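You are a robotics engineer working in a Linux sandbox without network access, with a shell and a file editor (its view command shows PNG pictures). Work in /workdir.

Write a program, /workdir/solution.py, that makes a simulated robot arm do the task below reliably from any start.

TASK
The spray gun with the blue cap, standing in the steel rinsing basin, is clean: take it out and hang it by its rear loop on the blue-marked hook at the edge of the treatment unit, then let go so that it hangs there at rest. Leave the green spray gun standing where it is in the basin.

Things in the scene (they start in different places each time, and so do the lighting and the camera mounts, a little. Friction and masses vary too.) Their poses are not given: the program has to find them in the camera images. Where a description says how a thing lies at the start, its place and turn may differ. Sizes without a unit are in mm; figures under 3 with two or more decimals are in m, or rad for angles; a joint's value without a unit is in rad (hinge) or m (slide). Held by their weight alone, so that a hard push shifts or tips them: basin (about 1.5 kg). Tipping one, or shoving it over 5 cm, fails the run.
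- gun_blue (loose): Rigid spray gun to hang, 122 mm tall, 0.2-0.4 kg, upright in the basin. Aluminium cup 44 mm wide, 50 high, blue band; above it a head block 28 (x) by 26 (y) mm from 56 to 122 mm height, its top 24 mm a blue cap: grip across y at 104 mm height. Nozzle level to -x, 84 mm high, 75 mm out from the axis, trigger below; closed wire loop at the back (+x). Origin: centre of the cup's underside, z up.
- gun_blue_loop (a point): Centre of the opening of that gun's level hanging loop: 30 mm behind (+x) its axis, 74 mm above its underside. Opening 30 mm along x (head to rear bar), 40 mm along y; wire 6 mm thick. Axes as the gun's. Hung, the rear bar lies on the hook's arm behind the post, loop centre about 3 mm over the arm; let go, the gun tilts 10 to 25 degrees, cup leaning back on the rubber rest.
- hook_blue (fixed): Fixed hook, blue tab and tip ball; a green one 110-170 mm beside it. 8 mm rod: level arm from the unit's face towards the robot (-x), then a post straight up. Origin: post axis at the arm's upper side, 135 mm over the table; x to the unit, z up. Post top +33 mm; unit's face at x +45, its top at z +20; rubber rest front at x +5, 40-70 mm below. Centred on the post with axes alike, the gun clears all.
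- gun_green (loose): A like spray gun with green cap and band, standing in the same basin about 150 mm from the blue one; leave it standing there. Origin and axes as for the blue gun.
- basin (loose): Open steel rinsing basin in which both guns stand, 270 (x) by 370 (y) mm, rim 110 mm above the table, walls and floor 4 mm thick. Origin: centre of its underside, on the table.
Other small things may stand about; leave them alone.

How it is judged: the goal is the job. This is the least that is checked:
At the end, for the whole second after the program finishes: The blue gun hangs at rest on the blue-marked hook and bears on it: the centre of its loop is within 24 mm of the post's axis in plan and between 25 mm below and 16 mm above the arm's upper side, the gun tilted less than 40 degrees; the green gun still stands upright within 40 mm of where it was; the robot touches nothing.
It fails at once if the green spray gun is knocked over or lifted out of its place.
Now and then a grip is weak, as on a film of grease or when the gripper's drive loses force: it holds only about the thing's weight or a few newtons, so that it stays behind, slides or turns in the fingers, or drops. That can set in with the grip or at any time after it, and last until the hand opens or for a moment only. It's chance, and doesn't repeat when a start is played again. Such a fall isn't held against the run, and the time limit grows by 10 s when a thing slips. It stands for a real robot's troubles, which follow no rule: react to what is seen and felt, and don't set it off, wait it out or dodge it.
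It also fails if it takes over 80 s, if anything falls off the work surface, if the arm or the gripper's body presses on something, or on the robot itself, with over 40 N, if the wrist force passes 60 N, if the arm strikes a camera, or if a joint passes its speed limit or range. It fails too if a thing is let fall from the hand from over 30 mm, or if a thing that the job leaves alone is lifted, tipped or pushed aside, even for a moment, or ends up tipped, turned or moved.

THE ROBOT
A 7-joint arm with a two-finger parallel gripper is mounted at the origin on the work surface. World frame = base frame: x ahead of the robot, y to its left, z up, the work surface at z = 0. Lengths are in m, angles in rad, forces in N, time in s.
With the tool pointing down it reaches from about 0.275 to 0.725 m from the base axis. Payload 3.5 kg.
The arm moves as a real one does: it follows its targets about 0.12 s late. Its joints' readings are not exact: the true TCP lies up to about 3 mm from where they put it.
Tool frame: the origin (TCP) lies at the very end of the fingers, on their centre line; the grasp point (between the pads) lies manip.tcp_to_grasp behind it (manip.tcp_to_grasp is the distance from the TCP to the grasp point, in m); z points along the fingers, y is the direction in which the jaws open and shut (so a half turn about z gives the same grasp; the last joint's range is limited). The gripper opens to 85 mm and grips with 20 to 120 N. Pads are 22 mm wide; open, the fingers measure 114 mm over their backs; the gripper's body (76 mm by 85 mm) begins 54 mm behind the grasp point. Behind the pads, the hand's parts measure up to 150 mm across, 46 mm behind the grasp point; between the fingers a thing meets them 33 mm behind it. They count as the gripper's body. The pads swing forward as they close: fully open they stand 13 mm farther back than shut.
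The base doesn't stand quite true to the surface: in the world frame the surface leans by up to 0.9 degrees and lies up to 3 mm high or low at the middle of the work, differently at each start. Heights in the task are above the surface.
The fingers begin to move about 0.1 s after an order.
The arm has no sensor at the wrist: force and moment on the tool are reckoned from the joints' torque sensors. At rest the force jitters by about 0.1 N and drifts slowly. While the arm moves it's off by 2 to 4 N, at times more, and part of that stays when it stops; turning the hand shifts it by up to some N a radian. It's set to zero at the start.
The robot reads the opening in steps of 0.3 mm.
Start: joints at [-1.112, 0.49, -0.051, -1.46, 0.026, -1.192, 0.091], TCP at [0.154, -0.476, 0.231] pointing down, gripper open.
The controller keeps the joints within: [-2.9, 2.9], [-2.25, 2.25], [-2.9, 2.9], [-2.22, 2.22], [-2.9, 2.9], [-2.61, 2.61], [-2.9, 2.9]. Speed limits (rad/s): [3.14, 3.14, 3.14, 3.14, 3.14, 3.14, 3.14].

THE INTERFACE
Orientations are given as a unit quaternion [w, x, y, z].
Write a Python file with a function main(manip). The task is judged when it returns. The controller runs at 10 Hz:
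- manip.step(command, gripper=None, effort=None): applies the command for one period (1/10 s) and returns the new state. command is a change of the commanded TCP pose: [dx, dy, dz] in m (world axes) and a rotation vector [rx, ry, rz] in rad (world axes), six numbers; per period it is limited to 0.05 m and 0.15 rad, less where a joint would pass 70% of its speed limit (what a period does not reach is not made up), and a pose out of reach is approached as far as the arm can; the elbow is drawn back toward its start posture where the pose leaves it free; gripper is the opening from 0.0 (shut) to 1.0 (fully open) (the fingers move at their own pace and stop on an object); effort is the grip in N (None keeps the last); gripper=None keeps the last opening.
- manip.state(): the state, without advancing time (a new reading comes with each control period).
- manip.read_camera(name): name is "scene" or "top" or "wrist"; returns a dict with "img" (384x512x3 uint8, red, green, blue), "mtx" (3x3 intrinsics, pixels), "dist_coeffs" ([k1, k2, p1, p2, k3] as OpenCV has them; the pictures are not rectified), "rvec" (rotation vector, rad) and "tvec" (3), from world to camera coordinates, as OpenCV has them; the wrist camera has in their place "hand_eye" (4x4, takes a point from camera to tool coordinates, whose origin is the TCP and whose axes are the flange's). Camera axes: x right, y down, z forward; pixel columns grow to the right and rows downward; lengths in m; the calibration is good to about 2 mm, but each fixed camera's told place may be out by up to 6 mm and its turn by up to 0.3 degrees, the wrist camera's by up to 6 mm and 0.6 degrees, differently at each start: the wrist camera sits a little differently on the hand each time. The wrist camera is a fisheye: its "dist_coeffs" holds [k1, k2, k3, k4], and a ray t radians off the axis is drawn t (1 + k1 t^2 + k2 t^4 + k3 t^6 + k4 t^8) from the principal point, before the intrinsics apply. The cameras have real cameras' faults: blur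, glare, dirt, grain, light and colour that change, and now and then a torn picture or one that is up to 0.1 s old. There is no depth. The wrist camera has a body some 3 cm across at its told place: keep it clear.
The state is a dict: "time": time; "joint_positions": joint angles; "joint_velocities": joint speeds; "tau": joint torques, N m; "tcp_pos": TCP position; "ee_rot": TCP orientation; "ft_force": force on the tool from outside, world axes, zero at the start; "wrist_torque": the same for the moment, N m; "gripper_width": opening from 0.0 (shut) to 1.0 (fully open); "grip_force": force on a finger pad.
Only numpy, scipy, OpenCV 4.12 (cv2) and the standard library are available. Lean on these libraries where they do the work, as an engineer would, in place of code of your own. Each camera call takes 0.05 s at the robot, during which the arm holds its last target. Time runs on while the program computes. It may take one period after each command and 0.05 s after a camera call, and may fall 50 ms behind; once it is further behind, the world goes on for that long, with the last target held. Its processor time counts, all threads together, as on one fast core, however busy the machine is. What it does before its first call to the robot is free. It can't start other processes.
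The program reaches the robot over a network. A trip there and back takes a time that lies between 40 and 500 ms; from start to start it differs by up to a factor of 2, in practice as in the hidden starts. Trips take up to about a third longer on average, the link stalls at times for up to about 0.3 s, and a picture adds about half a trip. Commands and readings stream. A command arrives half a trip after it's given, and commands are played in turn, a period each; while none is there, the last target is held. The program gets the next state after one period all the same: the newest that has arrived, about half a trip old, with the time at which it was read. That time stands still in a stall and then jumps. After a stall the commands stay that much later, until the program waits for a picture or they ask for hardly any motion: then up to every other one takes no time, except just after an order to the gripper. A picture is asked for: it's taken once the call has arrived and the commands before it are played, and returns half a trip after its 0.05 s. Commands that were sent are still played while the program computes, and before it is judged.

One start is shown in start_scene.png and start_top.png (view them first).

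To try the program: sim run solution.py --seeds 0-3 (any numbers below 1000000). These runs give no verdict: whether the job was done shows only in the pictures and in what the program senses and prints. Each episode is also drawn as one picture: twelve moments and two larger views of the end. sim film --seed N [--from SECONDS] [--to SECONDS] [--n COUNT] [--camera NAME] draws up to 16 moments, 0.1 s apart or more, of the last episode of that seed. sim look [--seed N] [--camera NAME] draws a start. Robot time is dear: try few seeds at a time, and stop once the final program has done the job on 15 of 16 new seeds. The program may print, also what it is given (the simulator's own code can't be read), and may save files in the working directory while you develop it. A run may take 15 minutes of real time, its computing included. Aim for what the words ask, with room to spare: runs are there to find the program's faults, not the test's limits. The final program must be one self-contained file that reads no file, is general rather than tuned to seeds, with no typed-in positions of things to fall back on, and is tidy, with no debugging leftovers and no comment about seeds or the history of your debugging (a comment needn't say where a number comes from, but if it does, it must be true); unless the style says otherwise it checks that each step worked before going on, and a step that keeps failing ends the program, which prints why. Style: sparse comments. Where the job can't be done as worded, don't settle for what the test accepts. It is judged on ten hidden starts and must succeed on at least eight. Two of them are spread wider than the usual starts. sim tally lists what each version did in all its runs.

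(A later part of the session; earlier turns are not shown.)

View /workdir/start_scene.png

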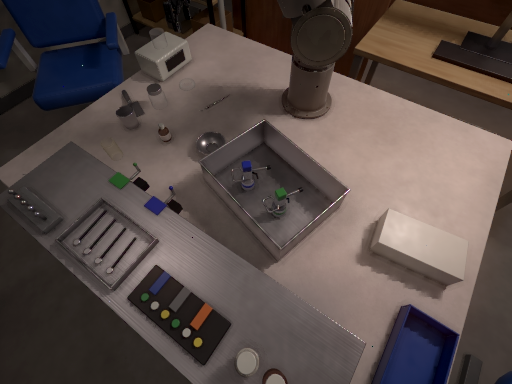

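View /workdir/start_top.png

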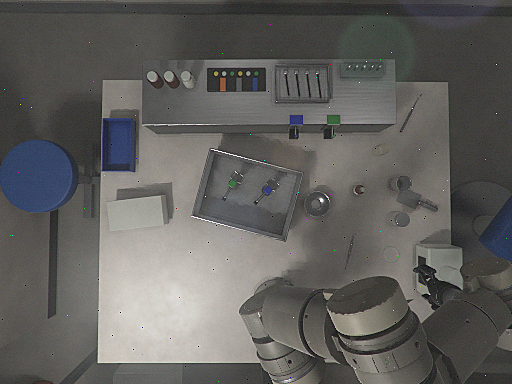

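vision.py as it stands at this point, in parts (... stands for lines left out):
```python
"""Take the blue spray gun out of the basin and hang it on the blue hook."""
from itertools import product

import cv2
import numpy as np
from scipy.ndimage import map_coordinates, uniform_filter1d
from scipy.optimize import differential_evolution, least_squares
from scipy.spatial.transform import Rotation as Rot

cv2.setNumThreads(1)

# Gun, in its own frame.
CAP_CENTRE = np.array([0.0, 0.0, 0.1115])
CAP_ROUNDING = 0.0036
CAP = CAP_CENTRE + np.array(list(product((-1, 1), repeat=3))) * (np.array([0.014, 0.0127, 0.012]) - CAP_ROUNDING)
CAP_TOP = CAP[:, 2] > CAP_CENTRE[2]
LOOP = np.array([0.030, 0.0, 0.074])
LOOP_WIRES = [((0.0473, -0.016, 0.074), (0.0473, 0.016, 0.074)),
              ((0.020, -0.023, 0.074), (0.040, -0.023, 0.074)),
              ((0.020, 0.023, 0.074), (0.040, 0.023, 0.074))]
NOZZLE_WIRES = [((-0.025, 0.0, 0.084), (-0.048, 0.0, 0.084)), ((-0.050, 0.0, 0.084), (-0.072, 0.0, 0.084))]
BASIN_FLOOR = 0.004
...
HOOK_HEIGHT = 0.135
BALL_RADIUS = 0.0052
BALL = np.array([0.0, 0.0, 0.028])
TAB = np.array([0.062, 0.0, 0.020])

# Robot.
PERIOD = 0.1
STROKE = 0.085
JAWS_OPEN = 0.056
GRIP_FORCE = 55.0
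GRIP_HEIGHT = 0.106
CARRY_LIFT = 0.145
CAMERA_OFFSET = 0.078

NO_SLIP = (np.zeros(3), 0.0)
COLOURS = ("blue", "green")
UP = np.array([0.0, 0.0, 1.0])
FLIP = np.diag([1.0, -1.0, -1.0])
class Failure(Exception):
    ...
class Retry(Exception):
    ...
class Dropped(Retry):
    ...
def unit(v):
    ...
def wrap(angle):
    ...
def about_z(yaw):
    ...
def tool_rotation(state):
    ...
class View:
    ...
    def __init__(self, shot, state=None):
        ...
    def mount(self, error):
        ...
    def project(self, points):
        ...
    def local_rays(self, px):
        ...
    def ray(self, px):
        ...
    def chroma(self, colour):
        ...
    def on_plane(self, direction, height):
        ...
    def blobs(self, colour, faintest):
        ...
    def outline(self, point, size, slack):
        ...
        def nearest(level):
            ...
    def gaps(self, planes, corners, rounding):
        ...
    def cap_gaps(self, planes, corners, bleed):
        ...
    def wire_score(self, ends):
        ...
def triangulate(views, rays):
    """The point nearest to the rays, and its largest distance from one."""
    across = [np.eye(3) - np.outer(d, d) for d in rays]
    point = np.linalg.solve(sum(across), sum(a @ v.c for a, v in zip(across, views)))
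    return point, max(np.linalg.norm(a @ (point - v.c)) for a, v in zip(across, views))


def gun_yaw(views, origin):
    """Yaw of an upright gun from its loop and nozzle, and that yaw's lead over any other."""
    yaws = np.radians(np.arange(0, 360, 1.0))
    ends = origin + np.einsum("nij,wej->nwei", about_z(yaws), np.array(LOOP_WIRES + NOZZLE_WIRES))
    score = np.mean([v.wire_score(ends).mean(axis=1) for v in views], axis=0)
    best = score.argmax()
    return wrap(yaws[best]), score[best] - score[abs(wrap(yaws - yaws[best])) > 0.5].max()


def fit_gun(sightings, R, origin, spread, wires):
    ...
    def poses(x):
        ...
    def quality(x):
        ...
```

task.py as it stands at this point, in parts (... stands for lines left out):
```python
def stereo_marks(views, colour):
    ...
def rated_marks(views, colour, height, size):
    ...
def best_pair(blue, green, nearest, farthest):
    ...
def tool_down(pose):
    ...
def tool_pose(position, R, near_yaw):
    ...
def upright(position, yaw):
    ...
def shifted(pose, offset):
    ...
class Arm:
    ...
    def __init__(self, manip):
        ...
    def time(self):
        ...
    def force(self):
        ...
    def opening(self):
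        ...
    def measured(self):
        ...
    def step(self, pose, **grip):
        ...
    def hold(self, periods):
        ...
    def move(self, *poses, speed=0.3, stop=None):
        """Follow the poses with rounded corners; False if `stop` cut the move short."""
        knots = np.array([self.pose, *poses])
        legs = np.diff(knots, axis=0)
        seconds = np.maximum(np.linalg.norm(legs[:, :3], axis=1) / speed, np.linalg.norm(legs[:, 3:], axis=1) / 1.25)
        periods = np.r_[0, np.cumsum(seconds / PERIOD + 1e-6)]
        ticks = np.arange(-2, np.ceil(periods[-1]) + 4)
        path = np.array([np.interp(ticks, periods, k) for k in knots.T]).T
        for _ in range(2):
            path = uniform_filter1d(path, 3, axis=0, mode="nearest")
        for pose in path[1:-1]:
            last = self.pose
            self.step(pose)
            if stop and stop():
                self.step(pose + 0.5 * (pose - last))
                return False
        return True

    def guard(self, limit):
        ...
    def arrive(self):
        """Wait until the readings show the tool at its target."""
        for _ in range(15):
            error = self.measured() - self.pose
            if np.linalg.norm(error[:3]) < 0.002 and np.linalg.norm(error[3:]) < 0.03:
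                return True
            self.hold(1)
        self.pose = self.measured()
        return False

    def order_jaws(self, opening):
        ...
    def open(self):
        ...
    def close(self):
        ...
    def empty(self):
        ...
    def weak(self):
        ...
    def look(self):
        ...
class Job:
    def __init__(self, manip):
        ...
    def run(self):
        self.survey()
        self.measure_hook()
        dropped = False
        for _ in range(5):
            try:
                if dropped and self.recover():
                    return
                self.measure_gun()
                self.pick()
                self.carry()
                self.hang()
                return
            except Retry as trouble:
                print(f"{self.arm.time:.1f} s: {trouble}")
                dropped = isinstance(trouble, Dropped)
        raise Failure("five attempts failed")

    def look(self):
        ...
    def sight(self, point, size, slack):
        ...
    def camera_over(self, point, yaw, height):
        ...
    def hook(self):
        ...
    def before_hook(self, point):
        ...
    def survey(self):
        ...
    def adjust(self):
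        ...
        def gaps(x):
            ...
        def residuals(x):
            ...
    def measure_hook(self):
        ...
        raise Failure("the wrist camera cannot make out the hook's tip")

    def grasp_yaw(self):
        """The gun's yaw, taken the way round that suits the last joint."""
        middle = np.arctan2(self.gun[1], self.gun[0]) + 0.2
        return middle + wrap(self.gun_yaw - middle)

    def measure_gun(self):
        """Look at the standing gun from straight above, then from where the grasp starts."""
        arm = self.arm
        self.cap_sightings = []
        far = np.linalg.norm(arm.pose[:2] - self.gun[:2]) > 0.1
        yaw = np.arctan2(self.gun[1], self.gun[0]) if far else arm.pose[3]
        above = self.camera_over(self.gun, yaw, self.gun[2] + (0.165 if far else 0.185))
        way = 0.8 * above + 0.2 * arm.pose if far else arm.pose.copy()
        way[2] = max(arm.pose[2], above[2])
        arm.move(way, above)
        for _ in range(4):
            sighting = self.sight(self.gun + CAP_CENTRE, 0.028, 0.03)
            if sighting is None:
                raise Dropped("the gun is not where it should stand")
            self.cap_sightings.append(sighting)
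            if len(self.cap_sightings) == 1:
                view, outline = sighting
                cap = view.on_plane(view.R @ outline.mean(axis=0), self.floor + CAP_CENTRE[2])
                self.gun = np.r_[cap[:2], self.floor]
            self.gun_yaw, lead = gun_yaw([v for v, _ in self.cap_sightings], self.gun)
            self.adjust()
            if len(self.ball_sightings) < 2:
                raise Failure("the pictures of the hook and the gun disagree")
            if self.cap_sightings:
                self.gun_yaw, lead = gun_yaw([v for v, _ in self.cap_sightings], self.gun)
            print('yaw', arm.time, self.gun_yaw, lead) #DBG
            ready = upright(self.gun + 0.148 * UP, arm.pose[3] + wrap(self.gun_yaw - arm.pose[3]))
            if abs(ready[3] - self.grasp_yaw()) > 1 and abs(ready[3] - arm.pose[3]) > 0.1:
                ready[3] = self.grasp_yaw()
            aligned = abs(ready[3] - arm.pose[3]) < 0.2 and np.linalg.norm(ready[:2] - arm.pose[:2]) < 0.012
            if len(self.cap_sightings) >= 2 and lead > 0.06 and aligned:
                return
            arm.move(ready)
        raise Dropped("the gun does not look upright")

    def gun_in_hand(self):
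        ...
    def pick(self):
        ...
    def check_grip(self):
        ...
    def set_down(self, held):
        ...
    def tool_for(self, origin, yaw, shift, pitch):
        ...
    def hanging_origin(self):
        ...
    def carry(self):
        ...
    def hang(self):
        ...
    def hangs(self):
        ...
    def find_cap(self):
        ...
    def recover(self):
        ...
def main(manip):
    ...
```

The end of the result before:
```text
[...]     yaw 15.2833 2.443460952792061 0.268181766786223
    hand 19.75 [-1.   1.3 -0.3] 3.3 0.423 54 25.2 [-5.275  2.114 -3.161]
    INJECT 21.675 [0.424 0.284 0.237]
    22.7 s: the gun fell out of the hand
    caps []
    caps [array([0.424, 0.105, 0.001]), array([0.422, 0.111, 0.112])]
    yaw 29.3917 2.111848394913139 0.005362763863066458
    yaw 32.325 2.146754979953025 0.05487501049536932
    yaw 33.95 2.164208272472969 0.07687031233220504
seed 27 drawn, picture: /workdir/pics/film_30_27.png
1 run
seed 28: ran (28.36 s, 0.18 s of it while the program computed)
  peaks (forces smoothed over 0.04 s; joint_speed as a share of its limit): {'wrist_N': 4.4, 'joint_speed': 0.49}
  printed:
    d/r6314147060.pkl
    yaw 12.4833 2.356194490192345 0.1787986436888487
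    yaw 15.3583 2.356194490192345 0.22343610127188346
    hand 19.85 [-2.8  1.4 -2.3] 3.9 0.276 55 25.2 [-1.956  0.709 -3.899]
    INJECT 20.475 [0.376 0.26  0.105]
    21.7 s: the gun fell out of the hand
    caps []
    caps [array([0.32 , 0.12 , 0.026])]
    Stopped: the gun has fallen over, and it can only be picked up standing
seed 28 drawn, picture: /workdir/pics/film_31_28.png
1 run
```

```bash
cd /workdir; python3 -c "
import pickle,numpy as np,cv2
for f,a,b in (('d/r6314147060.pkl',20,22),('d/r6143856599.pkl',34.3,37)):
  d=pickle.load(open(f,'rb'))
  for c,k,s in d['log']:
    if a<s['time']<b: print(round(s['time'],2),np.round(c[:3]*1000),np.round(s['tcp_pos'],3),round(s['gripper_width']*85,1),round(s['grip_force'],1),np.round(s['ft_force'],1))
d=pickle.load(open('d/r6241697474.pkl','rb'))
d2=pickle.load(open('d/r6314147060.pkl','rb'))
cv2.imwrite('m.png',np.hstack([c['img'][:,:,::-1] for n,c,s in [d['shots'][-3],d['shots'][-1],d2['shots'][-1]]]))"; sim film --seed 28 --from 20.3 --to 22.5 --n 12
```

View /workdir/m.png

```text
20.02 [0. 0. 2.] [0.376 0.26  0.105] 25.2 55.1 [-1.7  0.9 -3.7]
20.12 [0. 0. 7.] [0.376 0.26  0.105] 25.2 55.1 [-1.7  1.1 -3.7]
20.29 [ 0.  0. 13.] [0.376 0.26  0.105] 25.2 55.1 [-1.6  1.  -3.7]
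20.38 [ 0.  0. 18.] [0.376 0.26  0.105] 25.2 55.1 [-1.6  0.9 -3.8]
20.38 [ 0.  0. 20.] [0.376 0.26  0.105] 25.2 55.1 [-1.6  0.9 -3.8]
20.48 [ 0.  0. 20.] [0.376 0.26  0.105] 25.2 55.1 [-1.6  0.9 -3.8]
20.57 [ 0.  0. 19.] [0.376 0.26  0.105] 25.2 55.1 [-1.7  1.  -3.8]
20.66 [ 0.  0. 16.] [0.376 0.26  0.106] 25.2 55.1 [-1.6  1.1 -4. ]
20.76 [ 0.  0. 10.] [0.375 0.259 0.107] 25.2 55.1 [-1.8  0.8 -5.2]
20.91 [0. 0. 5.] [0.375 0.26  0.122] 25.2 55.1 [-1.1  1.  -3.5]
21.11 [0. 0. 1.] [0.375 0.261 0.158] 25.2 55.1 [-1.2 -0.1 -3.1]
21.15 [ 1. -3. -0.] [0.375 0.261 0.166] 25.2 55.1 [-1.7  0.4 -3.9]
21.2 [ 3. -8. -0.] [0.375 0.261 0.176] 25.2 55.1 [-1.4  1.8 -4.9]
21.3 [  6. -16.  -0.] [0.376 0.261 0.196] 28.4 0.0 [-1.   0.9 -0.9]
21.51 [  8. -21.  -0.] [0.376 0.261 0.227] 18.9 0.0 [-1.7 -0.1  1.1]
21.59 [  9. -23.  -0.] [0.376 0.261 0.233] 6.6 0.0 [-1.1  0.7  1.1]
21.69 [  4. -12.  -0.] [0.376 0.261 0.235] 0.0 0.0 [-1.8  1.   0.7]
21.77 [0. 0. 0.] [0.376 0.26  0.235] 0.0 0.0 [-2.3  1.3  0.7]
21.87 [0. 0. 0.] [0.377 0.257 0.236] 0.0 0.0 [-2.8  3.2  1. ]
34.34 [ 0.  0. -8.] [ 0.622 -0.117  0.227] 25.5 53.0 [ 0.6 -0.1 -1.5]
34.48 [ 0.  0. -8.] [ 0.625 -0.117  0.219] 25.5 53.0 [ 0.8  1.  -0.7]
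34.57 [ 0.  0. -6.] [ 0.628 -0.116  0.213] 25.5 53.0 [ 0.6 -0.2 -1.1]
34.66 [ 0.  0. -4.] [ 0.63  -0.116  0.206] 25.5 53.0 [-0.5  1.4 -1.2]
34.77 [ 0.  0. -2.] [ 0.633 -0.117  0.198] 25.5 53.0 [-0.2  1.5 -0.5]
34.88 [ 0.  0. -1.] [ 0.633 -0.117  0.19 ] 25.5 53.0 [-0.2  2.  -0.8]
34.95 [ 0.  0. -0.] [ 0.633 -0.116  0.184] 25.5 53.0 [-0.4  1.9 -2. ]
35.05 [ 0.  0. -1.] [ 0.633 -0.116  0.176] 25.5 53.0 [-0.8  1.  -2.1]
35.12 [ 0.  0. -2.] [ 0.633 -0.116  0.172] 25.5 53.0 [-0.4  0.  -2.1]
35.22 [ 0.  0. -3.] [ 0.633 -0.116  0.168] 28.4 0.0 [-0.2  0.2  0.4]
35.33 [ 0.  0. -3.] [ 0.633 -0.116  0.166] 28.4 0.1 [-0.5  0.   0.2]
35.42 [ 0.  0. -2.] [ 0.633 -0.116  0.165] 28.4 0.0 [-1.   0.5  0.1]
35.56 [ 0.  0. -1.] [ 0.633 -0.117  0.165] 20.4 53.5 [-2.5 -0.3  7.2]
35.66 [ 0.  0. -0.] [ 0.633 -0.117  0.165] 20.1 53.2 [-5.2  0.4 14.5]
35.75 [ 0.  0. -0.] [ 0.633 -0.118  0.164] 20.1 52.9 [-9.3  1.  23.5]
35.84 [0. 0. 0.] [ 0.633 -0.119  0.163] 20.1 52.6 [-13.4   1.8  36.4]
35.89 [0. 0. 0.] [ 0.633 -0.119  0.163] 19.8 52.4 [-15.7   2.5  43. ]
35.99 [0. 0. 0.] [ 0.636 -0.118  0.159] 9.7 16.8 [ 1.2 -1.2 26.6]
36.83 [0. 0. 0.] [ 0.636 -0.118  0.157] 0.6 28.9 [ 2.1 -0.1 28.6]
36.92 [0. 0. 2.] [ 0.636 -0.118  0.157] 0.6 28.9 [ 2.  -0.1 28.6]
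picture: /workdir/pics/part_0_28.png
Traceback (most recent call last):
  File "<string>", line 7, in <module>
    d=pickle.load(open('d/r6241697474.pkl','rb'))
                  ~~~~^^^^^^^^^^^^^^^^^^^^^^^^^^
FileNotFoundError: [Errno 2] No such file or directory: 'd/r6241697474.pkl'
```

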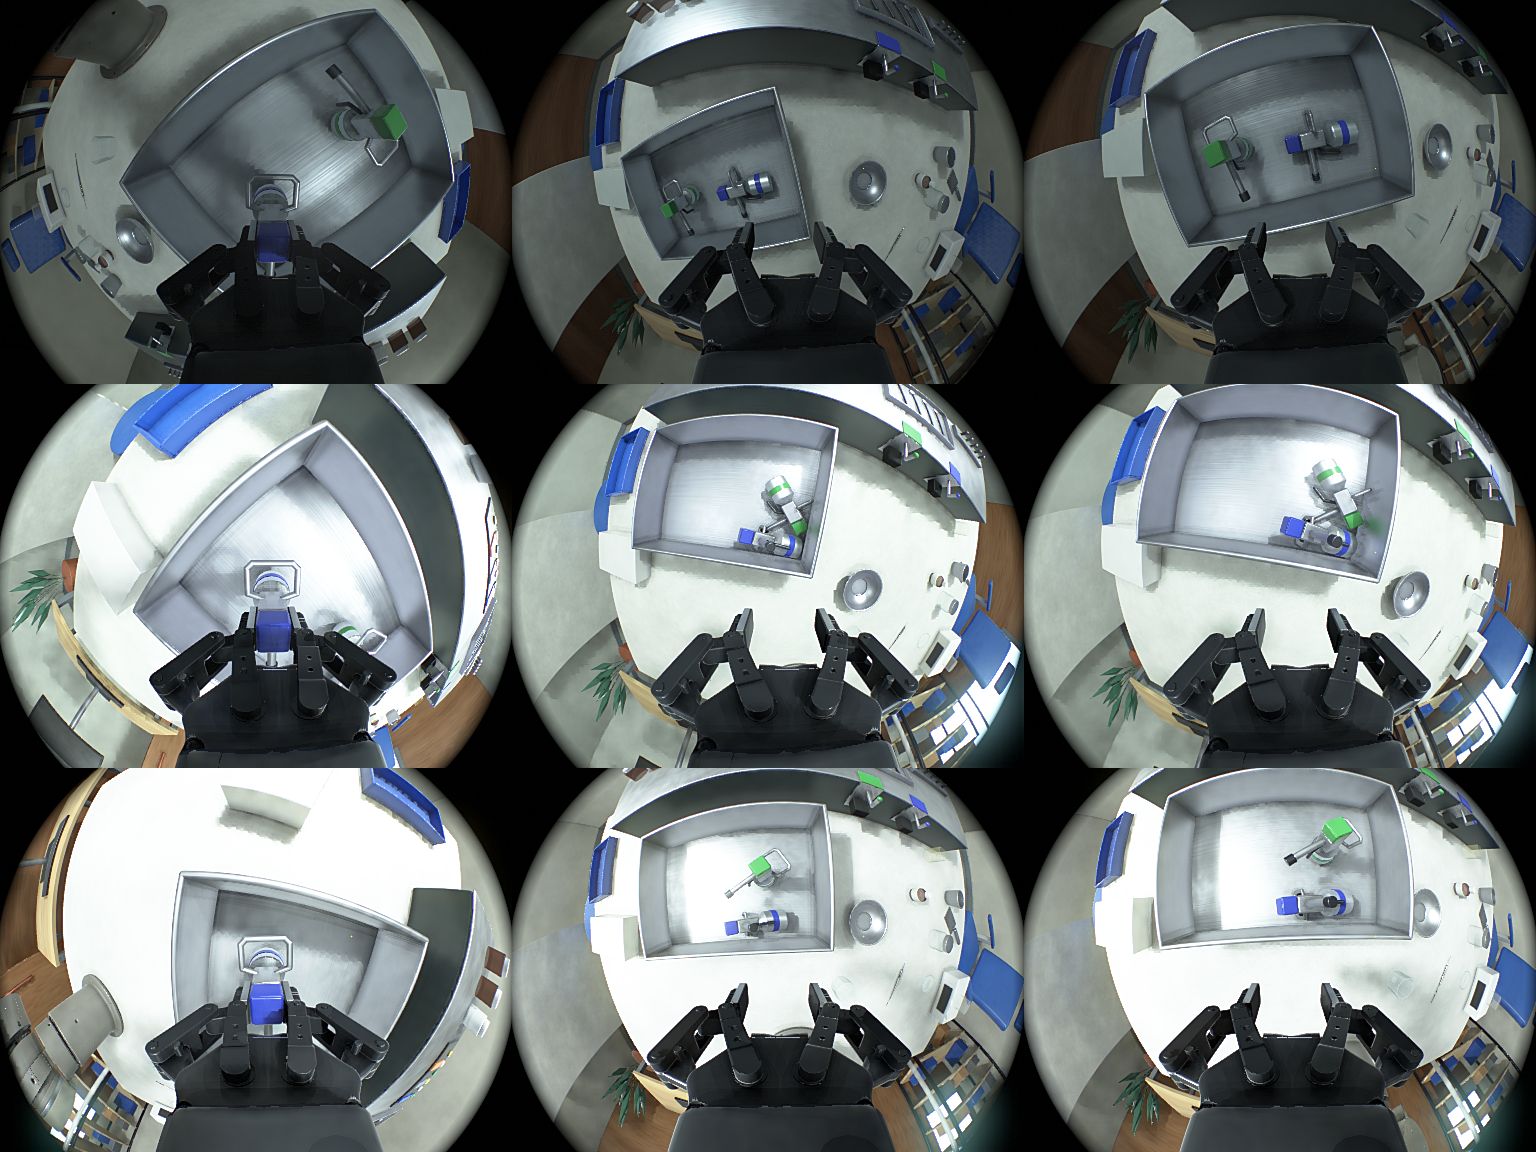

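View /workdir/pics/part_0_28.png

View /workdir/pics/film_30_27.png

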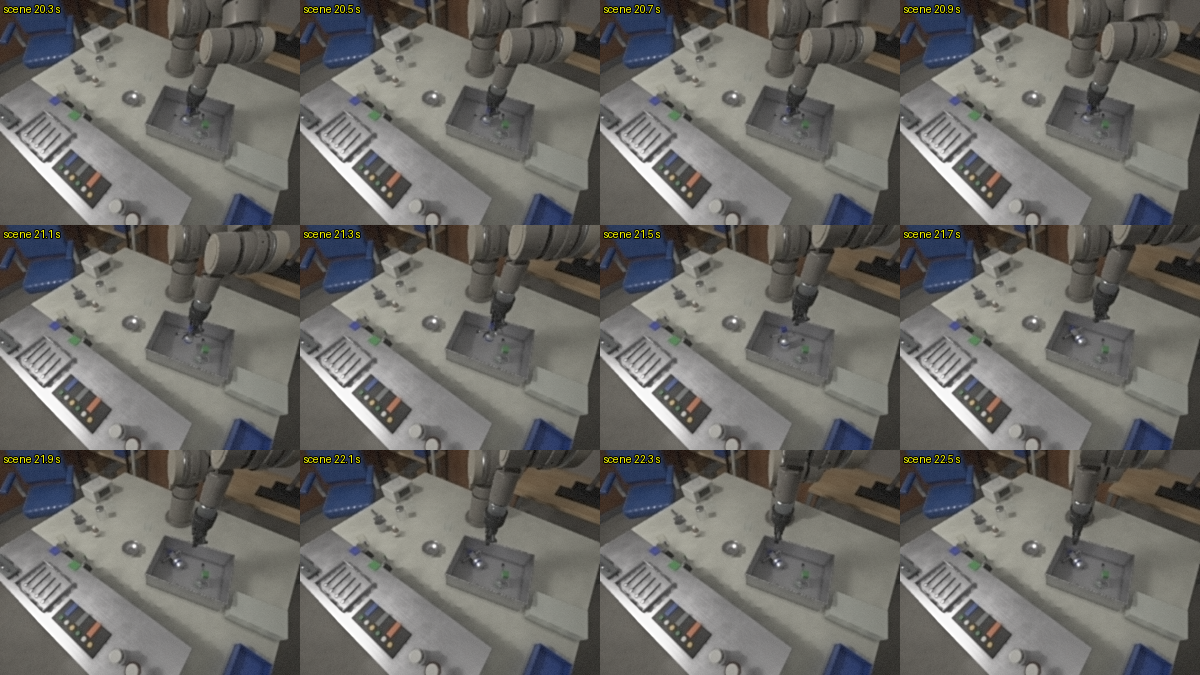

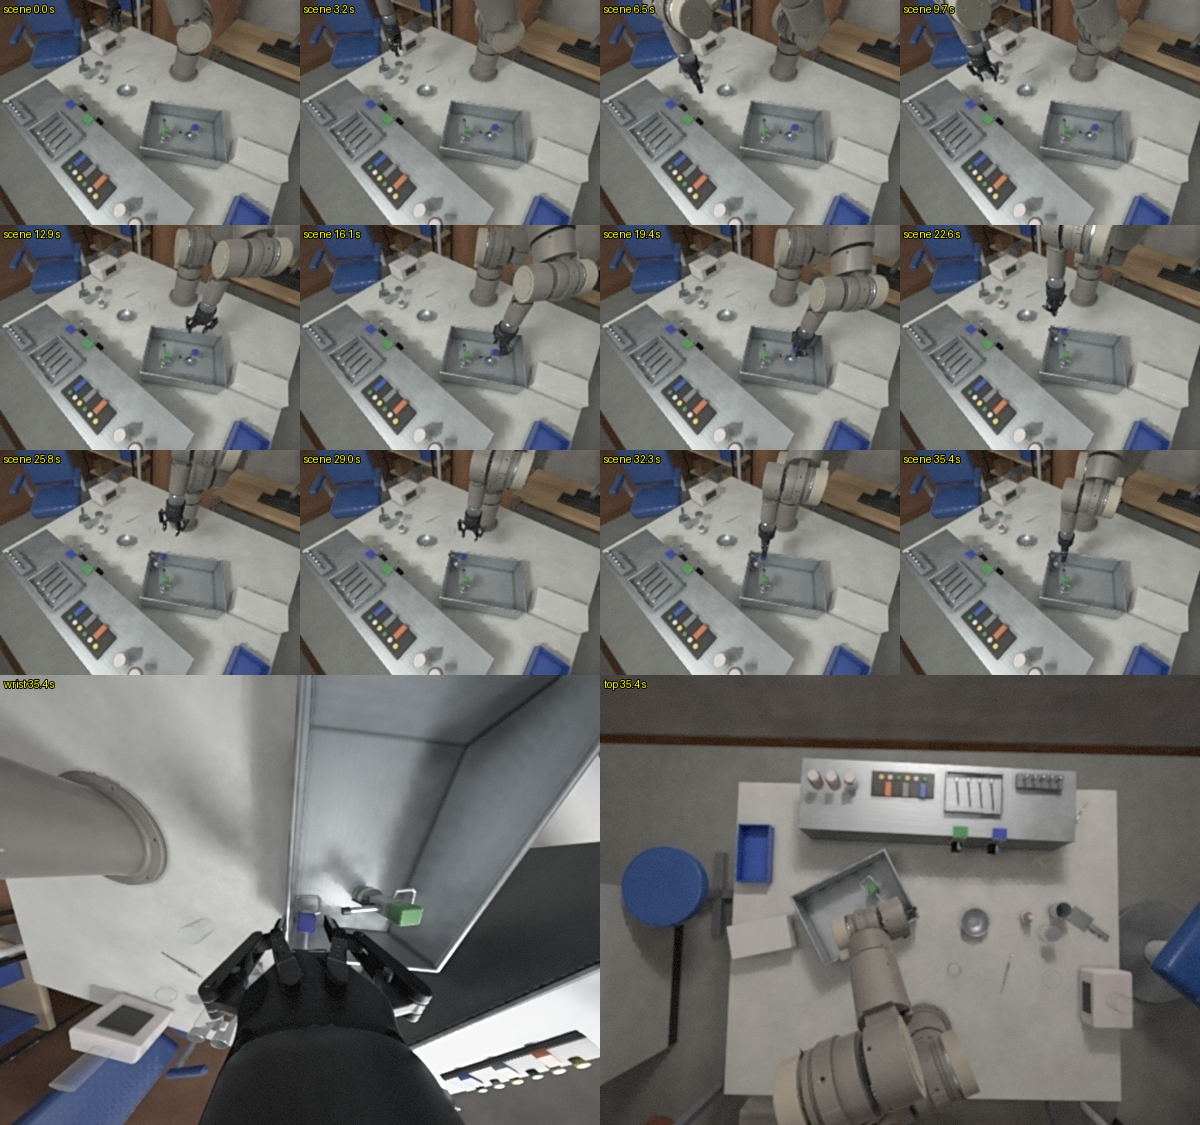

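```bash
cd /workdir; python3 - <<'E'
s=open('vision.py').read()+open('task.py').read()
s="".join(l for l in s.splitlines(True) if "#DBG" not in l)
def rep(a,b):
    global s
    assert a in s,a
    s=s.replace(a,b)
rep("GRIP_FORCE = 55.0","GRIP_FORCE = 45.0")
rep("# Gun, in its own frame.","# Gun, in its own frame; the cap and the wires as they look in wrist pictures.")
rep("self.measure_gun()","self.measure_gun(dropped)")
rep("def measure_gun(self):","def measure_gun(self, dropped):")
rep("lead > 0.06 and aligned","lead > (0.14 if dropped else 0.06) and aligned")
rep('''        raise Dropped("the gun does not look upright")''','''        raise (Failure if dropped else Dropped)("the gun does not seem to stand free and upright")''')
rep('''            self.gun_yaw, lead = gun_yaw([v for v, _ in self.cap_sightings], self.gun)
            self.adjust()''','''            self.gun_yaw, lead = wire_yaw([v for v, _ in self.cap_sightings], self.gun)
            self.adjust()''')
rep("lead = gun_yaw(","lead = wire_yaw(")
rep("def gun_yaw(","def wire_yaw(")
rep('''                    return True
            last = outline''','''                    print(f"{self.arm.time:.1f} s: loop {np.linalg.norm(loop[:2]) * 1000:.0f} mm from the post's axis, "
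                          f"{loop[2] * 1000:+.0f} mm over the arm; tilt {np.degrees(np.arccos(seen_R[2, 2])):.0f} degrees")
                    return True
            last = outline''')
rep('''            if abs(ready[3] - self.grasp_yaw()) > 1 and abs(ready[3] - arm.pose[3]) > 0.1:
                ready[3] = self.grasp_yaw()
''','''            if abs(ready[3] - arm.pose[3]) > 0.2:
                ready[3] = self.grasp_yaw()
''')
rep('''        raise Failure("five attempts failed")''','''        raise Failure("five attempts to hang the gun failed")''')
rep("import cv2\n","import cv2\n")
open('solution.py','w').write(s)
E
cat solution.py; awk 'length>125' solution.py
```

```text
"""Take the blue spray gun out of the basin and hang it on the blue hook."""
from itertools import product

import cv2
import numpy as np
from scipy.ndimage import map_coordinates, uniform_filter1d
from scipy.optimize import differential_evolution, least_squares
from scipy.spatial.transform import Rotation as Rot

cv2.setNumThreads(1)

# Gun, in its own frame; the cap and the wires as they look in wrist pictures.
CAP_CENTRE = np.array([0.0, 0.0, 0.1115])
CAP_ROUNDING = 0.0036
CAP = CAP_CENTRE + np.array(list(product((-1, 1), repeat=3))) * (np.array([0.014, 0.0127, 0.012]) - CAP_ROUNDING)
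CAP_TOP = CAP[:, 2] > CAP_CENTRE[2]
LOOP = np.array([0.030, 0.0, 0.074])
LOOP_WIRES = [((0.0473, -0.016, 0.074), (0.0473, 0.016, 0.074)),
              ((0.020, -0.023, 0.074), (0.040, -0.023, 0.074)),
              ((0.020, 0.023, 0.074), (0.040, 0.023, 0.074))]
NOZZLE_WIRES = [((-0.025, 0.0, 0.084), (-0.048, 0.0, 0.084)), ((-0.050, 0.0, 0.084), (-0.072, 0.0, 0.084))]
BASIN_FLOOR = 0.004

# Hook, in its own frame.
HOOK_HEIGHT = 0.135
BALL_RADIUS = 0.0052
BALL = np.array([0.0, 0.0, 0.028])
TAB = np.array([0.062, 0.0, 0.020])

# Robot.
PERIOD = 0.1
STROKE = 0.085
JAWS_OPEN = 0.056
GRIP_FORCE = 45.0
GRIP_HEIGHT = 0.106
CARRY_LIFT = 0.145
CAMERA_OFFSET = 0.078

NO_SLIP = (np.zeros(3), 0.0)
COLOURS = ("blue", "green")
UP = np.array([0.0, 0.0, 1.0])
FLIP = np.diag([1.0, -1.0, -1.0])


class Failure(Exception):
    """The job cannot go on."""


class Retry(Exception):
    """A step did not work, and the gun must be picked up again."""


class Dropped(Retry):
    """The gun is no longer where it was last seen."""


def unit(v):
    return v / np.linalg.norm(v, axis=-1, keepdims=True)


def wrap(angle):
    return (angle + np.pi) % (2 * np.pi) - np.pi


def about_z(yaw):
    return Rot.from_euler("z", yaw).as_matrix()


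def tool_rotation(state):
    return Rot.from_quat(np.roll(state["ee_rot"], -1)).as_matrix()


class View:
    """A picture with the pose of its camera."""

    def __init__(self, shot, state=None):
        self.img = shot["img"]
        self.K = np.array(shot["mtx"], float)
        self.D = np.array(shot["dist_coeffs"], float).ravel()
        self.lens = cv2.fisheye if "hand_eye" in shot else cv2
        if "hand_eye" in shot:
            self.hand_eye = np.array(shot["hand_eye"], float)
            self.tool_R, self.tool_p = tool_rotation(state), np.array(state["tcp_pos"])
            self.mount(np.zeros(6))
        else:
            self.R = cv2.Rodrigues(np.array(shot["rvec"], float))[0].T
            self.c = -self.R @ np.ravel(shot["tvec"])
        smooth = cv2.medianBlur(self.img, 3).astype(np.float32)
        grey = np.median(smooth[60:270:4, 128:384:4].reshape(-1, 3), axis=0) + 1
        self.rgb = cv2.GaussianBlur(smooth, (0, 0), 0.6) * (grey.mean() / grey)
        self.tensor = None

    def mount(self, error):
        """Place the wrist camera, given the shift and turn of its mount."""
        self.R = self.tool_R @ cv2.Rodrigues(error[3:])[0] @ self.hand_eye[:3, :3]
        self.c = self.tool_p + self.tool_R @ (self.hand_eye[:3, 3] + error[:3])

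    def project(self, points):
        local = (np.reshape(points, (-1, 3)) - self.c) @ self.R
        flat = (local[:, :2] / np.maximum(local[:, 2:], 1e-3))[None]
        if self.lens is cv2.fisheye:
            px = cv2.fisheye.distortPoints(flat, self.K, self.D)
        else:
            px = cv2.projectPoints(local, np.zeros(3), np.zeros(3), self.K, self.D)[0]
        return px.reshape(np.shape(points)[:-1] + (2,))

    def local_rays(self, px):
        flat = self.lens.undistortPoints(np.array(px, float).reshape(-1, 1, 2), self.K, self.D).reshape(-1, 2)
        return unit(np.c_[flat, np.ones(len(flat))])

    def ray(self, px):
        return self.R @ self.local_rays(px)[0]

    def chroma(self, colour):
        r, g, b = self.rgb.transpose(2, 0, 1)
        own, other = (b, g) if colour == "blue" else (g, b)
        return (own - np.maximum(r, other)) / (own + 20)

    def on_plane(self, direction, height):
        return self.c + direction * (height - self.c[2]) / direction[2]

    def blobs(self, colour, faintest):
        """Direction and angular size of each patch that has more of the colour than its surroundings."""
        chroma = np.clip(128 + 127 * self.chroma(colour), 0, 255).astype(np.uint8)
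        excess = (chroma.astype(np.float32) - cv2.medianBlur(chroma, 61)) / 127
        peak = cv2.dilate(excess, np.ones((11, 11), np.uint8))
        _, _, stats, centres = cv2.connectedComponentsWithStats(((peak > faintest) & (excess > 0.45 * peak)).astype(np.uint8))
        return [(self.ray(centre), np.sqrt(area) / self.K[0, 0]) for centre, (_, _, w, h, area) in zip(centres[1:], stats[1:])
                if max(16, 0.4 * max(w, h) ** 2) <= area]

    def outline(self, point, size, slack):
        """Planes through the camera that touch the blue patch, `size` across, within `slack` of `point`."""
        zoom = 4
        scale = self.K[0, 0] / np.linalg.norm(point - self.c)
        half = int((size + slack) * scale) + 4
        centre = np.round(self.project(point))
        crop = cv2.getRectSubPix(self.chroma("blue"), (2 * half + 1,) * 2, tuple(centre))
        crop = cv2.resize(crop - np.median(crop), None, fx=zoom, fy=zoom, interpolation=cv2.INTER_CUBIC)
        width = size * scale * zoom
        kernel = cv2.getStructuringElement(cv2.MORPH_ELLIPSE, (int(width / 10) * 2 + 1,) * 2)

        def nearest(level):
            mask = cv2.morphologyEx((crop > level).astype(np.uint8), cv2.MORPH_OPEN, kernel)
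            hulls = [cv2.convexHull(c) for c in cv2.findContours(mask, cv2.RETR_EXTERNAL, cv2.CHAIN_APPROX_SIMPLE)[0]]
            found = [(np.linalg.norm(np.array(cv2.minEnclosingCircle(h)[0]) - len(crop) / 2), i)
                     for i, h in enumerate(hulls) if 0.3 < cv2.contourArea(h) / width ** 2 < 3]
            return hulls[min(found)[1]] if found and min(found)[0] < slack * scale * zoom else None

        hull = nearest(np.clip(0.4 * crop.max(), 0.05, 0.15))
        if hull is not None:
            inside = cv2.fillConvexPoly(np.zeros(crop.shape, np.uint8), hull, 1) > 0
            hull = nearest(0.45 * np.percentile(crop[inside], 70))
        if hull is None:
            return None
        rays = self.local_rays((hull[:, 0] + 0.5) / zoom - 0.5 - half + centre)
        axis = unit(rays.mean(axis=0))
        u = unit(np.cross(axis, [0, 1, 0]))
        turn = np.linspace(0, 2 * np.pi, 24, endpoint=False)[:, None]
        outward = np.cos(turn) * u + np.sin(turn) * np.cross(axis, u)
        reach = ((rays / (rays @ axis)[:, None]) @ outward.T).max(axis=0)
        return unit(outward - reach[:, None] * axis)

    def gaps(self, planes, corners, rounding):
        """By how many pixels a rounded convex body sticks out past each plane of an outline."""
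        local = (corners - self.c) @ self.R
        out = (local @ planes.T).max(axis=-2) + rounding
        return out * self.K[0, 0] / np.linalg.norm(local.mean(axis=-2), axis=-1, keepdims=True)

    def cap_gaps(self, planes, corners, bleed):
        """As gaps, for the cap: its sides may look grey, so the outline may end anywhere on them."""
        least = self.gaps(planes, corners[..., CAP_TOP, :], CAP_ROUNDING + bleed)
        most = self.gaps(planes, corners, CAP_ROUNDING + bleed)
        return np.maximum(least, 0) + np.minimum(most, 0)

    def wire_score(self, ends):
        """Strength of the edges along each wire; ends has shape (..., 2, 3)."""
        if self.tensor is None:
            grey = cv2.GaussianBlur(np.log(self.img.mean(axis=2, dtype=np.float32) + 15), (0, 0), 0.8)
            gx, gy = cv2.Sobel(grey, -1, 1, 0) / 8, cv2.Sobel(grey, -1, 0, 1) / 8
            norm = np.hypot(gx, gy) + 0.05
            self.tensor = [cv2.GaussianBlur(t / norm ** 2, (0, 0), 1.8) for t in (gx * gx - gy * gy, 2 * gx * gy)]
        px = self.project(ends)
        a, along = px[..., :1, :], px[..., 1:, :] - px[..., :1, :]
        samples = a + along * np.linspace(0, 1, 7)[:, None]
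        angle = 2 * np.arctan2(along[..., 1], along[..., 0])
        c, s = (map_coordinates(t, [samples[..., 1], samples[..., 0]], order=1) for t in self.tensor)
        return -(c * np.cos(angle) + s * np.sin(angle)).mean(axis=-1)


def triangulate(views, rays):
    """The point nearest to the rays, and its largest distance from one."""
    across = [np.eye(3) - np.outer(d, d) for d in rays]
    point = np.linalg.solve(sum(across), sum(a @ v.c for a, v in zip(across, views)))
    return point, max(np.linalg.norm(a @ (point - v.c)) for a, v in zip(across, views))


def wire_yaw(views, origin):
    """Yaw of an upright gun from its loop and nozzle, and that yaw's lead over any other."""
    yaws = np.radians(np.arange(0, 360, 1.0))
    ends = origin + np.einsum("nij,wej->nwei", about_z(yaws), np.array(LOOP_WIRES + NOZZLE_WIRES))
    score = np.mean([v.wire_score(ends).mean(axis=1) for v in views], axis=0)
    best = score.argmax()
    return wrap(yaws[best]), score[best] - score[abs(wrap(yaws - yaws[best])) > 0.5].max()


def fit_gun(sightings, R, origin, spread, wires):
    """The gun's pose within `spread` (cap shift, then turn, in its axes) of a guess, and the fit's quality."""
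    spread = np.array(spread, float)
    free = np.flatnonzero(spread)

    def poses(x):
        offset = np.zeros((x.shape[1], 6))
        offset[:, free] = x.T * spread[free]
        turned = R @ Rot.from_euler("xyz", offset[:, 3:]).as_matrix()
        return turned, origin + (CAP_CENTRE + offset[:, :3]) @ R.T - turned @ CAP_CENTRE

    def quality(x):
        turned, at = poses(x)
        corners = at[:, None] + np.einsum("nij,cj->nci", turned, CAP)
        ends = at[:, None, None] + np.einsum("nij,wej->nwei", turned, np.array(wires))
        return np.mean([view.wire_score(ends).mean(axis=1)
                        - 0.15 * np.log1p(view.cap_gaps(outline, corners, 0) ** 2 / 2).mean(axis=1)
                        for view, outline in sightings], axis=0)

    best = differential_evolution(lambda x: 0.01 * (x ** 2).sum(axis=0) - quality(x), [(-1, 1)] * len(free),
                                  x0=np.zeros(len(free)), popsize=25, maxiter=50, tol=0.003, recombination=0.9,
                                  seed=0, polish=False, vectorized=True, updating="deferred").x[:, None]
    turned, at = poses(best)
    return turned[0], at[0], quality(best)[0]


def stereo_marks(views, colour):
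    """Place and size of each patch that both views show."""
    marks = []
    for (p, size), (q, _) in product(*(view.blobs(colour, 0.09) for view in views)):
        point, miss = triangulate(views, (p, q))
        if miss < 0.015:
            marks.append((point, size * np.linalg.norm(point - views[0].c)))
    return marks


def rated_marks(views, colour, height, size):
    """Misfit and place of the patches of about this height and size; those seen in one view only rank last."""
    marks = [(p, s, 0.0) for p, s in stereo_marks(views, colour)]
    for view in views:
        for ray, angle in view.blobs(colour, 0.22):
            point = view.on_plane(ray, height)
            marks.append((point, angle * np.linalg.norm(point - view.c), 0.04))
    return [(abs(p[2] - height) + abs(s - size) + doubt, p) for p, s, doubt in marks
            if abs(p[2] - height) < 0.033 and abs(s - size) < 0.3 * size and p[0] > 0.2 and np.linalg.norm(p[:2]) < 0.92]


def best_pair(blue, green, nearest, farthest):
    """Misfit and places of the best blue and green mark that lie a suitable distance apart."""
    pairs = [(a + b, p, q) for (a, p), (b, q) in product(blue, green) if nearest < np.linalg.norm(p - q) < farthest]
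    return min(pairs, key=lambda pair: pair[0], default=None)


def tool_down(pose):
    return Rot.from_euler("ZYX", pose[3:]).as_matrix() @ FLIP


def tool_pose(position, R, near_yaw):
    yaw, pitch, roll = Rot.from_matrix(R @ FLIP).as_euler("ZYX")
    return np.r_[position, near_yaw + wrap(yaw - near_yaw), pitch, roll]


def upright(position, yaw):
    return np.r_[position, yaw, 0.0, 0.0]


def shifted(pose, offset):
    return pose + np.r_[offset, 0.0, 0.0, 0.0]


class Arm:
    """Moves the tool through poses (x, y, z, yaw, pitch, roll); with all angles zero it points down."""

    def __init__(self, manip):
        self.manip, self.state = manip, manip.state()
        self.pose = np.zeros(6)
        self.pose = self.measured()

    @property
    def time(self):
        return self.state["time"]

    @property
    def force(self):
        return np.array(self.state["ft_force"])

    @property
    def opening(self):
        return self.state["gripper_width"] * STROKE

    def measured(self):
        return tool_pose(self.state["tcp_pos"], tool_rotation(self.state), self.pose[3])

    def step(self, pose, **grip):
        turn = Rot.from_matrix(tool_down(pose) @ tool_down(self.pose).T).as_rotvec()
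        self.state = self.manip.step(np.r_[pose[:3] - self.pose[:3], turn], **grip)
        self.pose = np.array(pose)

    def hold(self, periods):
        for _ in range(periods):
            self.step(self.pose)

    def move(self, *poses, speed=0.3, stop=None):
        """Follow the poses with rounded corners; False if `stop` cut the move short."""
        knots = np.array([self.pose, *poses])
        legs = np.diff(knots, axis=0)
        seconds = np.maximum(np.linalg.norm(legs[:, :3], axis=1) / speed, np.linalg.norm(legs[:, 3:], axis=1) / 1.25)
        periods = np.r_[0, np.cumsum(seconds / PERIOD + 1e-6)]
        ticks = np.arange(-2, np.ceil(periods[-1]) + 4)
        path = np.array([np.interp(ticks, periods, k) for k in knots.T]).T
        for _ in range(2):
            path = uniform_filter1d(path, 3, axis=0, mode="nearest")
        for pose in path[1:-1]:
            last = self.pose
            self.step(pose)
            if stop and stop():
                self.step(pose + 0.5 * (pose - last))
                return False
        return True

    def guard(self, limit):
        """A stop condition: the force changes by over `limit` from now, or the fingers shut on nothing."""
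        before = self.force
        return lambda: np.linalg.norm(self.force - before) > limit or self.empty()

    def arrive(self):
        """Wait until the readings show the tool at its target."""
        for _ in range(15):
            error = self.measured() - self.pose
            if np.linalg.norm(error[:3]) < 0.002 and np.linalg.norm(error[3:]) < 0.03:
                return True
            self.hold(1)
        self.pose = self.measured()
        return False

    def order_jaws(self, opening):
        self.step(self.pose, gripper=opening / STROKE, effort=GRIP_FORCE)

    def open(self):
        self.order_jaws(JAWS_OPEN)
        for _ in range(25):
            if self.opening > JAWS_OPEN - 0.008:
                return
            self.hold(1)
        raise Failure("the gripper does not open")

    def close(self):
        self.order_jaws(0.0)
        pressing = 0
        for _ in range(25):
< truncated lines 356-414 >
...`point`, or None."""
        for _ in range(2):
            view = self.look()
            outline = view.outline(point, size, slack)
            if outline is not None:
                return view, outline
        return None

    def camera_over(self, point, yaw, height):
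        return upright(np.r_[point[:2], height] - CAMERA_OFFSET * about_z(yaw)[:, 0], yaw)

    @property
    def hook(self):
        return self.ball - BALL

    def before_hook(self, point):
        """How far a point lies on the robot's side of the posts."""
        return (self.hook - point[:3]) @ self.hook_axes[:, 0]

    def survey(self):
        """Rough places of the guns and the hook, from the two fixed cameras."""
        for tolerated in (0.06, 0.06, np.inf, np.inf):
            views = [View(self.manip.read_camera(name)) for name in ("top", "scene")]
            tabs = best_pair(*(rated_marks(views, c, HOOK_HEIGHT + TAB[2], 0.044) for c in COLOURS), 0.095, 0.19)
            if tabs is None or tabs[0] > tolerated:
                continue
            across = tabs[1] - tabs[2]
            self.hook_yaw = np.arctan(-across[0] / across[1])
            self.hook_axes = about_z(self.hook_yaw)
            self.ball = np.r_[tabs[1][:2], HOOK_HEIGHT + TAB[2]] + self.hook_axes @ (BALL - TAB)
            marks = (rated_marks(views, c, BASIN_FLOOR + 0.114, 0.029) for c in COLOURS)
            caps = best_pair(*([m for m in found if self.before_hook(m[1]) > 0] for found in marks), 0.05, 0.32)
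            if caps is not None and caps[0] <= tolerated:
                break
        else:
            raise Failure("the fixed cameras do not show both guns and both hooks")
        self.gun, self.green = (np.r_[cap[:2], BASIN_FLOOR] for cap in caps[1:])

    def adjust(self):
        """Fit the camera's mount, the hook's ball and the standing gun to all outlines; drop those that disagree."""
        start = np.r_[self.mount, self.ball, self.gun, 0, 0]
        corners = CAP @ about_z(self.gun_yaw).T
        sightings = self.ball_sightings + self.cap_sightings

        def gaps(x):
            for view, _ in sightings:
                view.mount(x[:6])
            return ([v.gaps(o, x[None, 6:9], BALL_RADIUS + x[12]) for v, o in self.ball_sightings]
                    + [v.cap_gaps(o, x[9:12] + corners, x[13]) for v, o in self.cap_sightings])

        def residuals(x):
            return np.r_[0.6 * np.concatenate(gaps(x)), x[:3] / 0.004, x[3:6] / 0.006, (x[6:12] - start[6:12]) / 0.03,
                         x[12:] / 0.0005, (x[8] - HOOK_HEIGHT - BALL[2]) / 0.004, (x[11] - self.floor) / 0.004]

        x = least_squares(residuals, start, x_scale=0.01, loss="soft_l1", max_nfev=15).x
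        errors = [np.sqrt(np.mean(g ** 2)) for g in gaps(x)]
        if max(errors) > 1.3:
            worst = sightings[int(np.argmax(errors))]
            self.ball_sightings = [s for s in self.ball_sightings if s is not worst]
            self.cap_sightings = [s for s in self.cap_sightings if s is not worst]
            if len(self.ball_sightings) >= 2:
                self.adjust()
        else:
            self.mount, self.ball, self.gun = x[:6], x[6:9], x[9:12]

    def measure_hook(self):
        self.arm.order_jaws(JAWS_OPEN)
        stations = ((-0.8, -0.07), (-0.4, 0.06), (0.7, 0.03), (0.0, -0.04), (0.3, 0.08), (-0.3, 0.0))
        for yaw, side in stations:
            self.arm.move(self.camera_over(self.ball + [0, side, 0], yaw, self.ball[2] + 0.055))
            sighting = self.sight(self.ball, 2 * BALL_RADIUS, 0.025)
            if sighting:
                self.ball_sightings.append(sighting)
            if len(self.ball_sightings) == 3:
                self.adjust()
            if len(self.ball_sightings) == 3:
                return
        raise Failure("the wrist camera cannot make out the hook's tip")

    def grasp_yaw(self):
        """The gun's yaw, taken the way round that suits the last joint."""
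        middle = np.arctan2(self.gun[1], self.gun[0]) + 0.2
        return middle + wrap(self.gun_yaw - middle)

    def measure_gun(self, dropped):
        """Look at the standing gun from straight above, then from where the grasp starts."""
        arm = self.arm
        self.cap_sightings = []
        far = np.linalg.norm(arm.pose[:2] - self.gun[:2]) > 0.1
        yaw = np.arctan2(self.gun[1], self.gun[0]) if far else arm.pose[3]
        above = self.camera_over(self.gun, yaw, self.gun[2] + (0.165 if far else 0.185))
        way = 0.8 * above + 0.2 * arm.pose if far else arm.pose.copy()
        way[2] = max(arm.pose[2], above[2])
        arm.move(way, above)
        for _ in range(4):
            sighting = self.sight(self.gun + CAP_CENTRE, 0.028, 0.03)
            if sighting is None:
                raise Dropped("the gun is not where it should stand")
            self.cap_sightings.append(sighting)
            if len(self.cap_sightings) == 1:
                view, outline = sighting
                cap = view.on_plane(view.R @ outline.mean(axis=0), self.floor + CAP_CENTRE[2])
                self.gun = np.r_[cap[:2], self.floor]
            self.gun_yaw, lead = wire_yaw([v for v, _ in self.cap_sightings], self.gun)
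            self.adjust()
            if len(self.ball_sightings) < 2:
                raise Failure("the pictures of the hook and the gun disagree")
            if self.cap_sightings:
                self.gun_yaw, lead = wire_yaw([v for v, _ in self.cap_sightings], self.gun)
            ready = upright(self.gun + 0.148 * UP, arm.pose[3] + wrap(self.gun_yaw - arm.pose[3]))
            if abs(ready[3] - arm.pose[3]) > 0.2:
                ready[3] = self.grasp_yaw()
            aligned = abs(ready[3] - arm.pose[3]) < 0.2 and np.linalg.norm(ready[:2] - arm.pose[:2]) < 0.012
            if len(self.cap_sightings) >= 2 and lead > (0.14 if dropped else 0.06) and aligned:
                return
            arm.move(ready)
        raise (Failure if dropped else Dropped)("the gun does not seem to stand free and upright")

    def gun_in_hand(self):
        """The shift of the held gun's loop and the gun's pitch since the grasp; None if it cannot be made out."""
        for _ in range(3):
            view = self.look()
            if self.arm.empty():
                raise Dropped("the gun fell out of the hand")
            R = view.tool_R @ FLIP
            origin = view.tool_p - R @ (self.tcp_height * UP)
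            outline = view.outline(origin + R @ (CAP_CENTRE - 0.008 * UP), 0.028, 0.028)
            if outline is None:
                continue
            seen_R, seen, quality = fit_gun([(view, outline)], R, origin, [0.025, 0.005, 0.036, 0, 0.8, 0.05], LOOP_WIRES)
            shift = R.T @ (seen + seen_R @ LOOP - origin) - LOOP
            pitch = Rot.from_matrix(R.T @ seen_R).as_rotvec()[1]
            if quality > 0.12:
                if np.linalg.norm(shift) < 0.0055 and abs(pitch) < 0.2:
                    return NO_SLIP
                return shift * [1, 0, 1], pitch
        return None

    def pick(self):
        """Grip the cap and lift a little; the gun must come along."""
        arm = self.arm
        yaw = arm.pose[3] + wrap(self.gun_yaw - arm.pose[3])
        grasp = upright(self.gun + self.tcp_height * UP, yaw)
        if not (arm.move(shifted(grasp, 0.045 * UP), grasp, speed=0.08, stop=arm.guard(15)) and arm.arrive()):
            raise Retry("the hand did not reach the grasp")
        for _ in range(3):
            arm.close()
            if not arm.weak() and abs(arm.opening - 0.026) < 0.004:
                break
            print(f"{arm.time:.1f} s: poor grip, {arm.state['grip_force']:.0f} N at {arm.opening * 1000:.0f} mm")
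            arm.open()
        else:
            raise Retry("no firm grip on the gun")
        arm.move(shifted(grasp, 0.014 * UP), speed=0.06)
        self.check_grip()

    def check_grip(self):
        """While the gun is still over its place: put it back if the grip is weak or has slipped."""
        held = self.gun_in_hand()
        if held is None or self.arm.weak() or np.linalg.norm(held[0]) > 0.007 or abs(held[1]) > 0.2:
            self.set_down(held)
            raise Retry("the grip did not hold")

    def set_down(self, held):
        """Stand the gun back where it was, allowing for how it has slipped, and let go."""
        arm = self.arm
        shift, pitch = held or NO_SLIP
        target = self.tool_for(self.gun + 0.001 * UP, arm.pose[3], shift, pitch)
        if target[2] < arm.pose[2] - 0.04:
            arm.move(shifted(target, 0.02 * UP), speed=0.12, stop=arm.guard(12))
        arm.move(target, speed=0.04, stop=arm.guard(12))
        arm.open()

    def tool_for(self, origin, yaw, shift, pitch):
        """The tool pose that holds the gun upright with its origin at `origin`."""
        pose = np.r_[origin, yaw, -pitch, 0.0]
        loop = origin + about_z(yaw) @ LOOP
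        pose[:3] = loop - tool_down(pose) @ FLIP @ (LOOP + shift - self.tcp_height * UP)
        return pose

    def hanging_origin(self):
        """Slightly short of centred, so that the post clears the cup and the rear bar alike."""
        return self.hook + self.hook_axes @ ([-0.003, 0.0, 0.0035] - LOOP)

    def carry(self):
        """Lift over the rim and go round the green gun to just above the hook."""
        arm = self.arm
        start = arm.pose.copy()
        start[2] = self.gun[2] + self.tcp_height + CARRY_LIFT
        hover = self.tool_for(self.hanging_origin() + self.hook_axes @ [-0.012, 0, 0.078], self.hook_yaw, *NO_SLIP)
        front = shifted(hover, self.hook_axes @ [-0.05, 0, 0])
        route = [start, front, hover]

        span = np.linalg.norm(front[:2] - start[:2])
        along = np.r_[front[:2] - start[:2], 0] / span
        across = np.cross(UP, along)
        ahead, aside = (self.green - start[:3]) @ along, (self.green - start[:3]) @ across
        if 0 < ahead < span and abs(aside) < 0.11:
            detour = start + (front - start) * ahead / span
            options = [shifted(detour, (aside + side) * across) for side in (-0.125, 0.125)]
            options = [p for p in options if self.before_hook(p) > 0.07 and np.linalg.norm(p[:2]) > 0.3]
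            route.insert(1, min(options, key=lambda p: np.linalg.norm(p - detour), default=detour))

        if not arm.move(start, speed=0.2, stop=arm.weak):
            self.check_grip()
        if not arm.move(*route, speed=0.25, stop=arm.empty):
            raise Dropped("the gun fell out of the hand")

    def hang(self):
        """Lower the loop over the post on to the arm, let go and check."""
        arm = self.arm
        held = self.gun_in_hand() or NO_SLIP
        for _ in range(3):
            target = self.tool_for(self.hanging_origin(), self.hook_yaw, *held)
            if arm.move(shifted(target, 0.05 * UP), shifted(target, 0.012 * UP), speed=0.08, stop=arm.guard(12)):
                arm.move(target, speed=0.03, stop=arm.guard(10))
            held = self.gun_in_hand() or held
            miss = self.hook_axes.T @ (arm.pose - self.tool_for(self.hanging_origin(), self.hook_yaw, *held))[:3]
            if np.linalg.norm(miss[:2]) < 0.009 and -0.012 < miss[2] < 0.008:
                break
            print(f"{arm.time:.1f} s: the loop is not seated on the hook")
            arm.move(shifted(arm.pose, max(0.055 - miss[2], 0.01) * UP), speed=0.08)
            held = self.gun_in_hand() or held
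        else:
            raise Failure("the loop does not go over the post")
        arm.open()
        arm.hold(4)
        arm.move(upright(arm.pose[:3] + 0.06 * UP, self.hook_yaw), speed=0.1)
        if not self.hangs():
            raise Dropped("the gun does not hang on the hook")

    def hangs(self):
        """Whether two pictures in a row show the gun at rest with its loop round the post."""
        R = self.hook_axes @ Rot.from_euler("y", -0.35).as_matrix()
        origin = self.hook + self.hook_axes @ [-0.008, 0, -0.004] - R @ LOOP
        last = None
        for _ in range(5):
            sighting = self.sight(origin + R @ CAP_CENTRE, 0.028, 0.03)
            if sighting is None:
                return False
            view, outline = sighting
            if last is not None and np.linalg.norm(outline - last, axis=1).mean() * view.K[0, 0] < 0.7:
                seen_R, seen, quality = fit_gun([sighting], R, origin, [0.025, 0.035, 0.025, 0.4, 0.35, 0.5], LOOP_WIRES)
                loop = seen + seen_R @ LOOP - self.hook
                if quality > 0.1 and np.linalg.norm(loop[:2]) < 0.022 and -0.02 < loop[2] < 0.012:
                    print(f"{self.arm.time:.1f} s: loop {np.linalg.norm(loop[:2]) * 1000:.0f} mm from the post's axis, "
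                          f"{loop[2] * 1000:+.0f} mm over the arm; tilt {np.degrees(np.arccos(seen_R[2, 2])):.0f} degrees")
                    return True
            last = outline
        return False

    def find_cap(self):
        """The blue cap, from high wrist pictures taken round where the gun was lost."""
        arm = self.arm
        lost = np.array(arm.state["tcp_pos"])
        arm.order_jaws(JAWS_OPEN)
        arm.move(upright(np.r_[arm.pose[:2], max(arm.pose[2], 0.23)], arm.pose[3]), speed=0.2)
        yaw = np.arctan2(lost[1], lost[0])
        views = []
        for offset in ([0, 0.06, 0], [0, -0.06, 0], [-0.09, 0.0, 0], [-0.06, 0.12, 0]):
            arm.move(self.camera_over(lost + about_z(yaw) @ offset, yaw, 0.24))
            views.append(self.look())
            caps = [p for other in views[:-1] for p, size in stereo_marks([views[-1], other], "blue")
                    if 0.019 < size < 0.04 and -0.01 < p[2] < 0.19 and self.before_hook(p) > -0.04
                    and np.linalg.norm(p[:2] - lost[:2]) < 0.35]
            if caps:
                return max(caps, key=lambda p: p[2])
        raise Failure("the gun is nowhere to be seen")

    def recover(self):
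        """Find a lost gun for another grasp; True if it has landed on its hook."""
        cap = self.find_cap()
        if np.linalg.norm(cap - self.ball) < 0.08:
            self.arm.move(self.camera_over(self.hook + [0.03, 0, 0], self.hook_yaw, self.ball[2] + 0.05))
            if self.hangs():
                return True
        if abs(cap[2] - 0.118) > 0.02:
            raise Failure("the gun has fallen over, and it can only be picked up standing")
        if self.before_hook(cap) < 0.05:
            raise Failure("the gun stands too close to the unit to be picked up")
        self.floor = BASIN_FLOOR / 2
        self.gun = np.r_[cap[:2], self.floor]
        return False


def main(manip):
    try:
        Job(manip).run()
        print("The blue gun hangs on the blue hook.")
    except Failure as failure:
        print(f"Stopped: {failure}")
        _, _, stats, centres = cv2.connectedComponentsWithStats(((peak > faintest) & (excess > 0.45 * peak)).astype(np.uint8))
        return [(self.ray(centre), np.sqrt(area) / self.K[0, 0]) for centre, (_, _, w, h, area) in zip(centres[1:], stats[1:])
```

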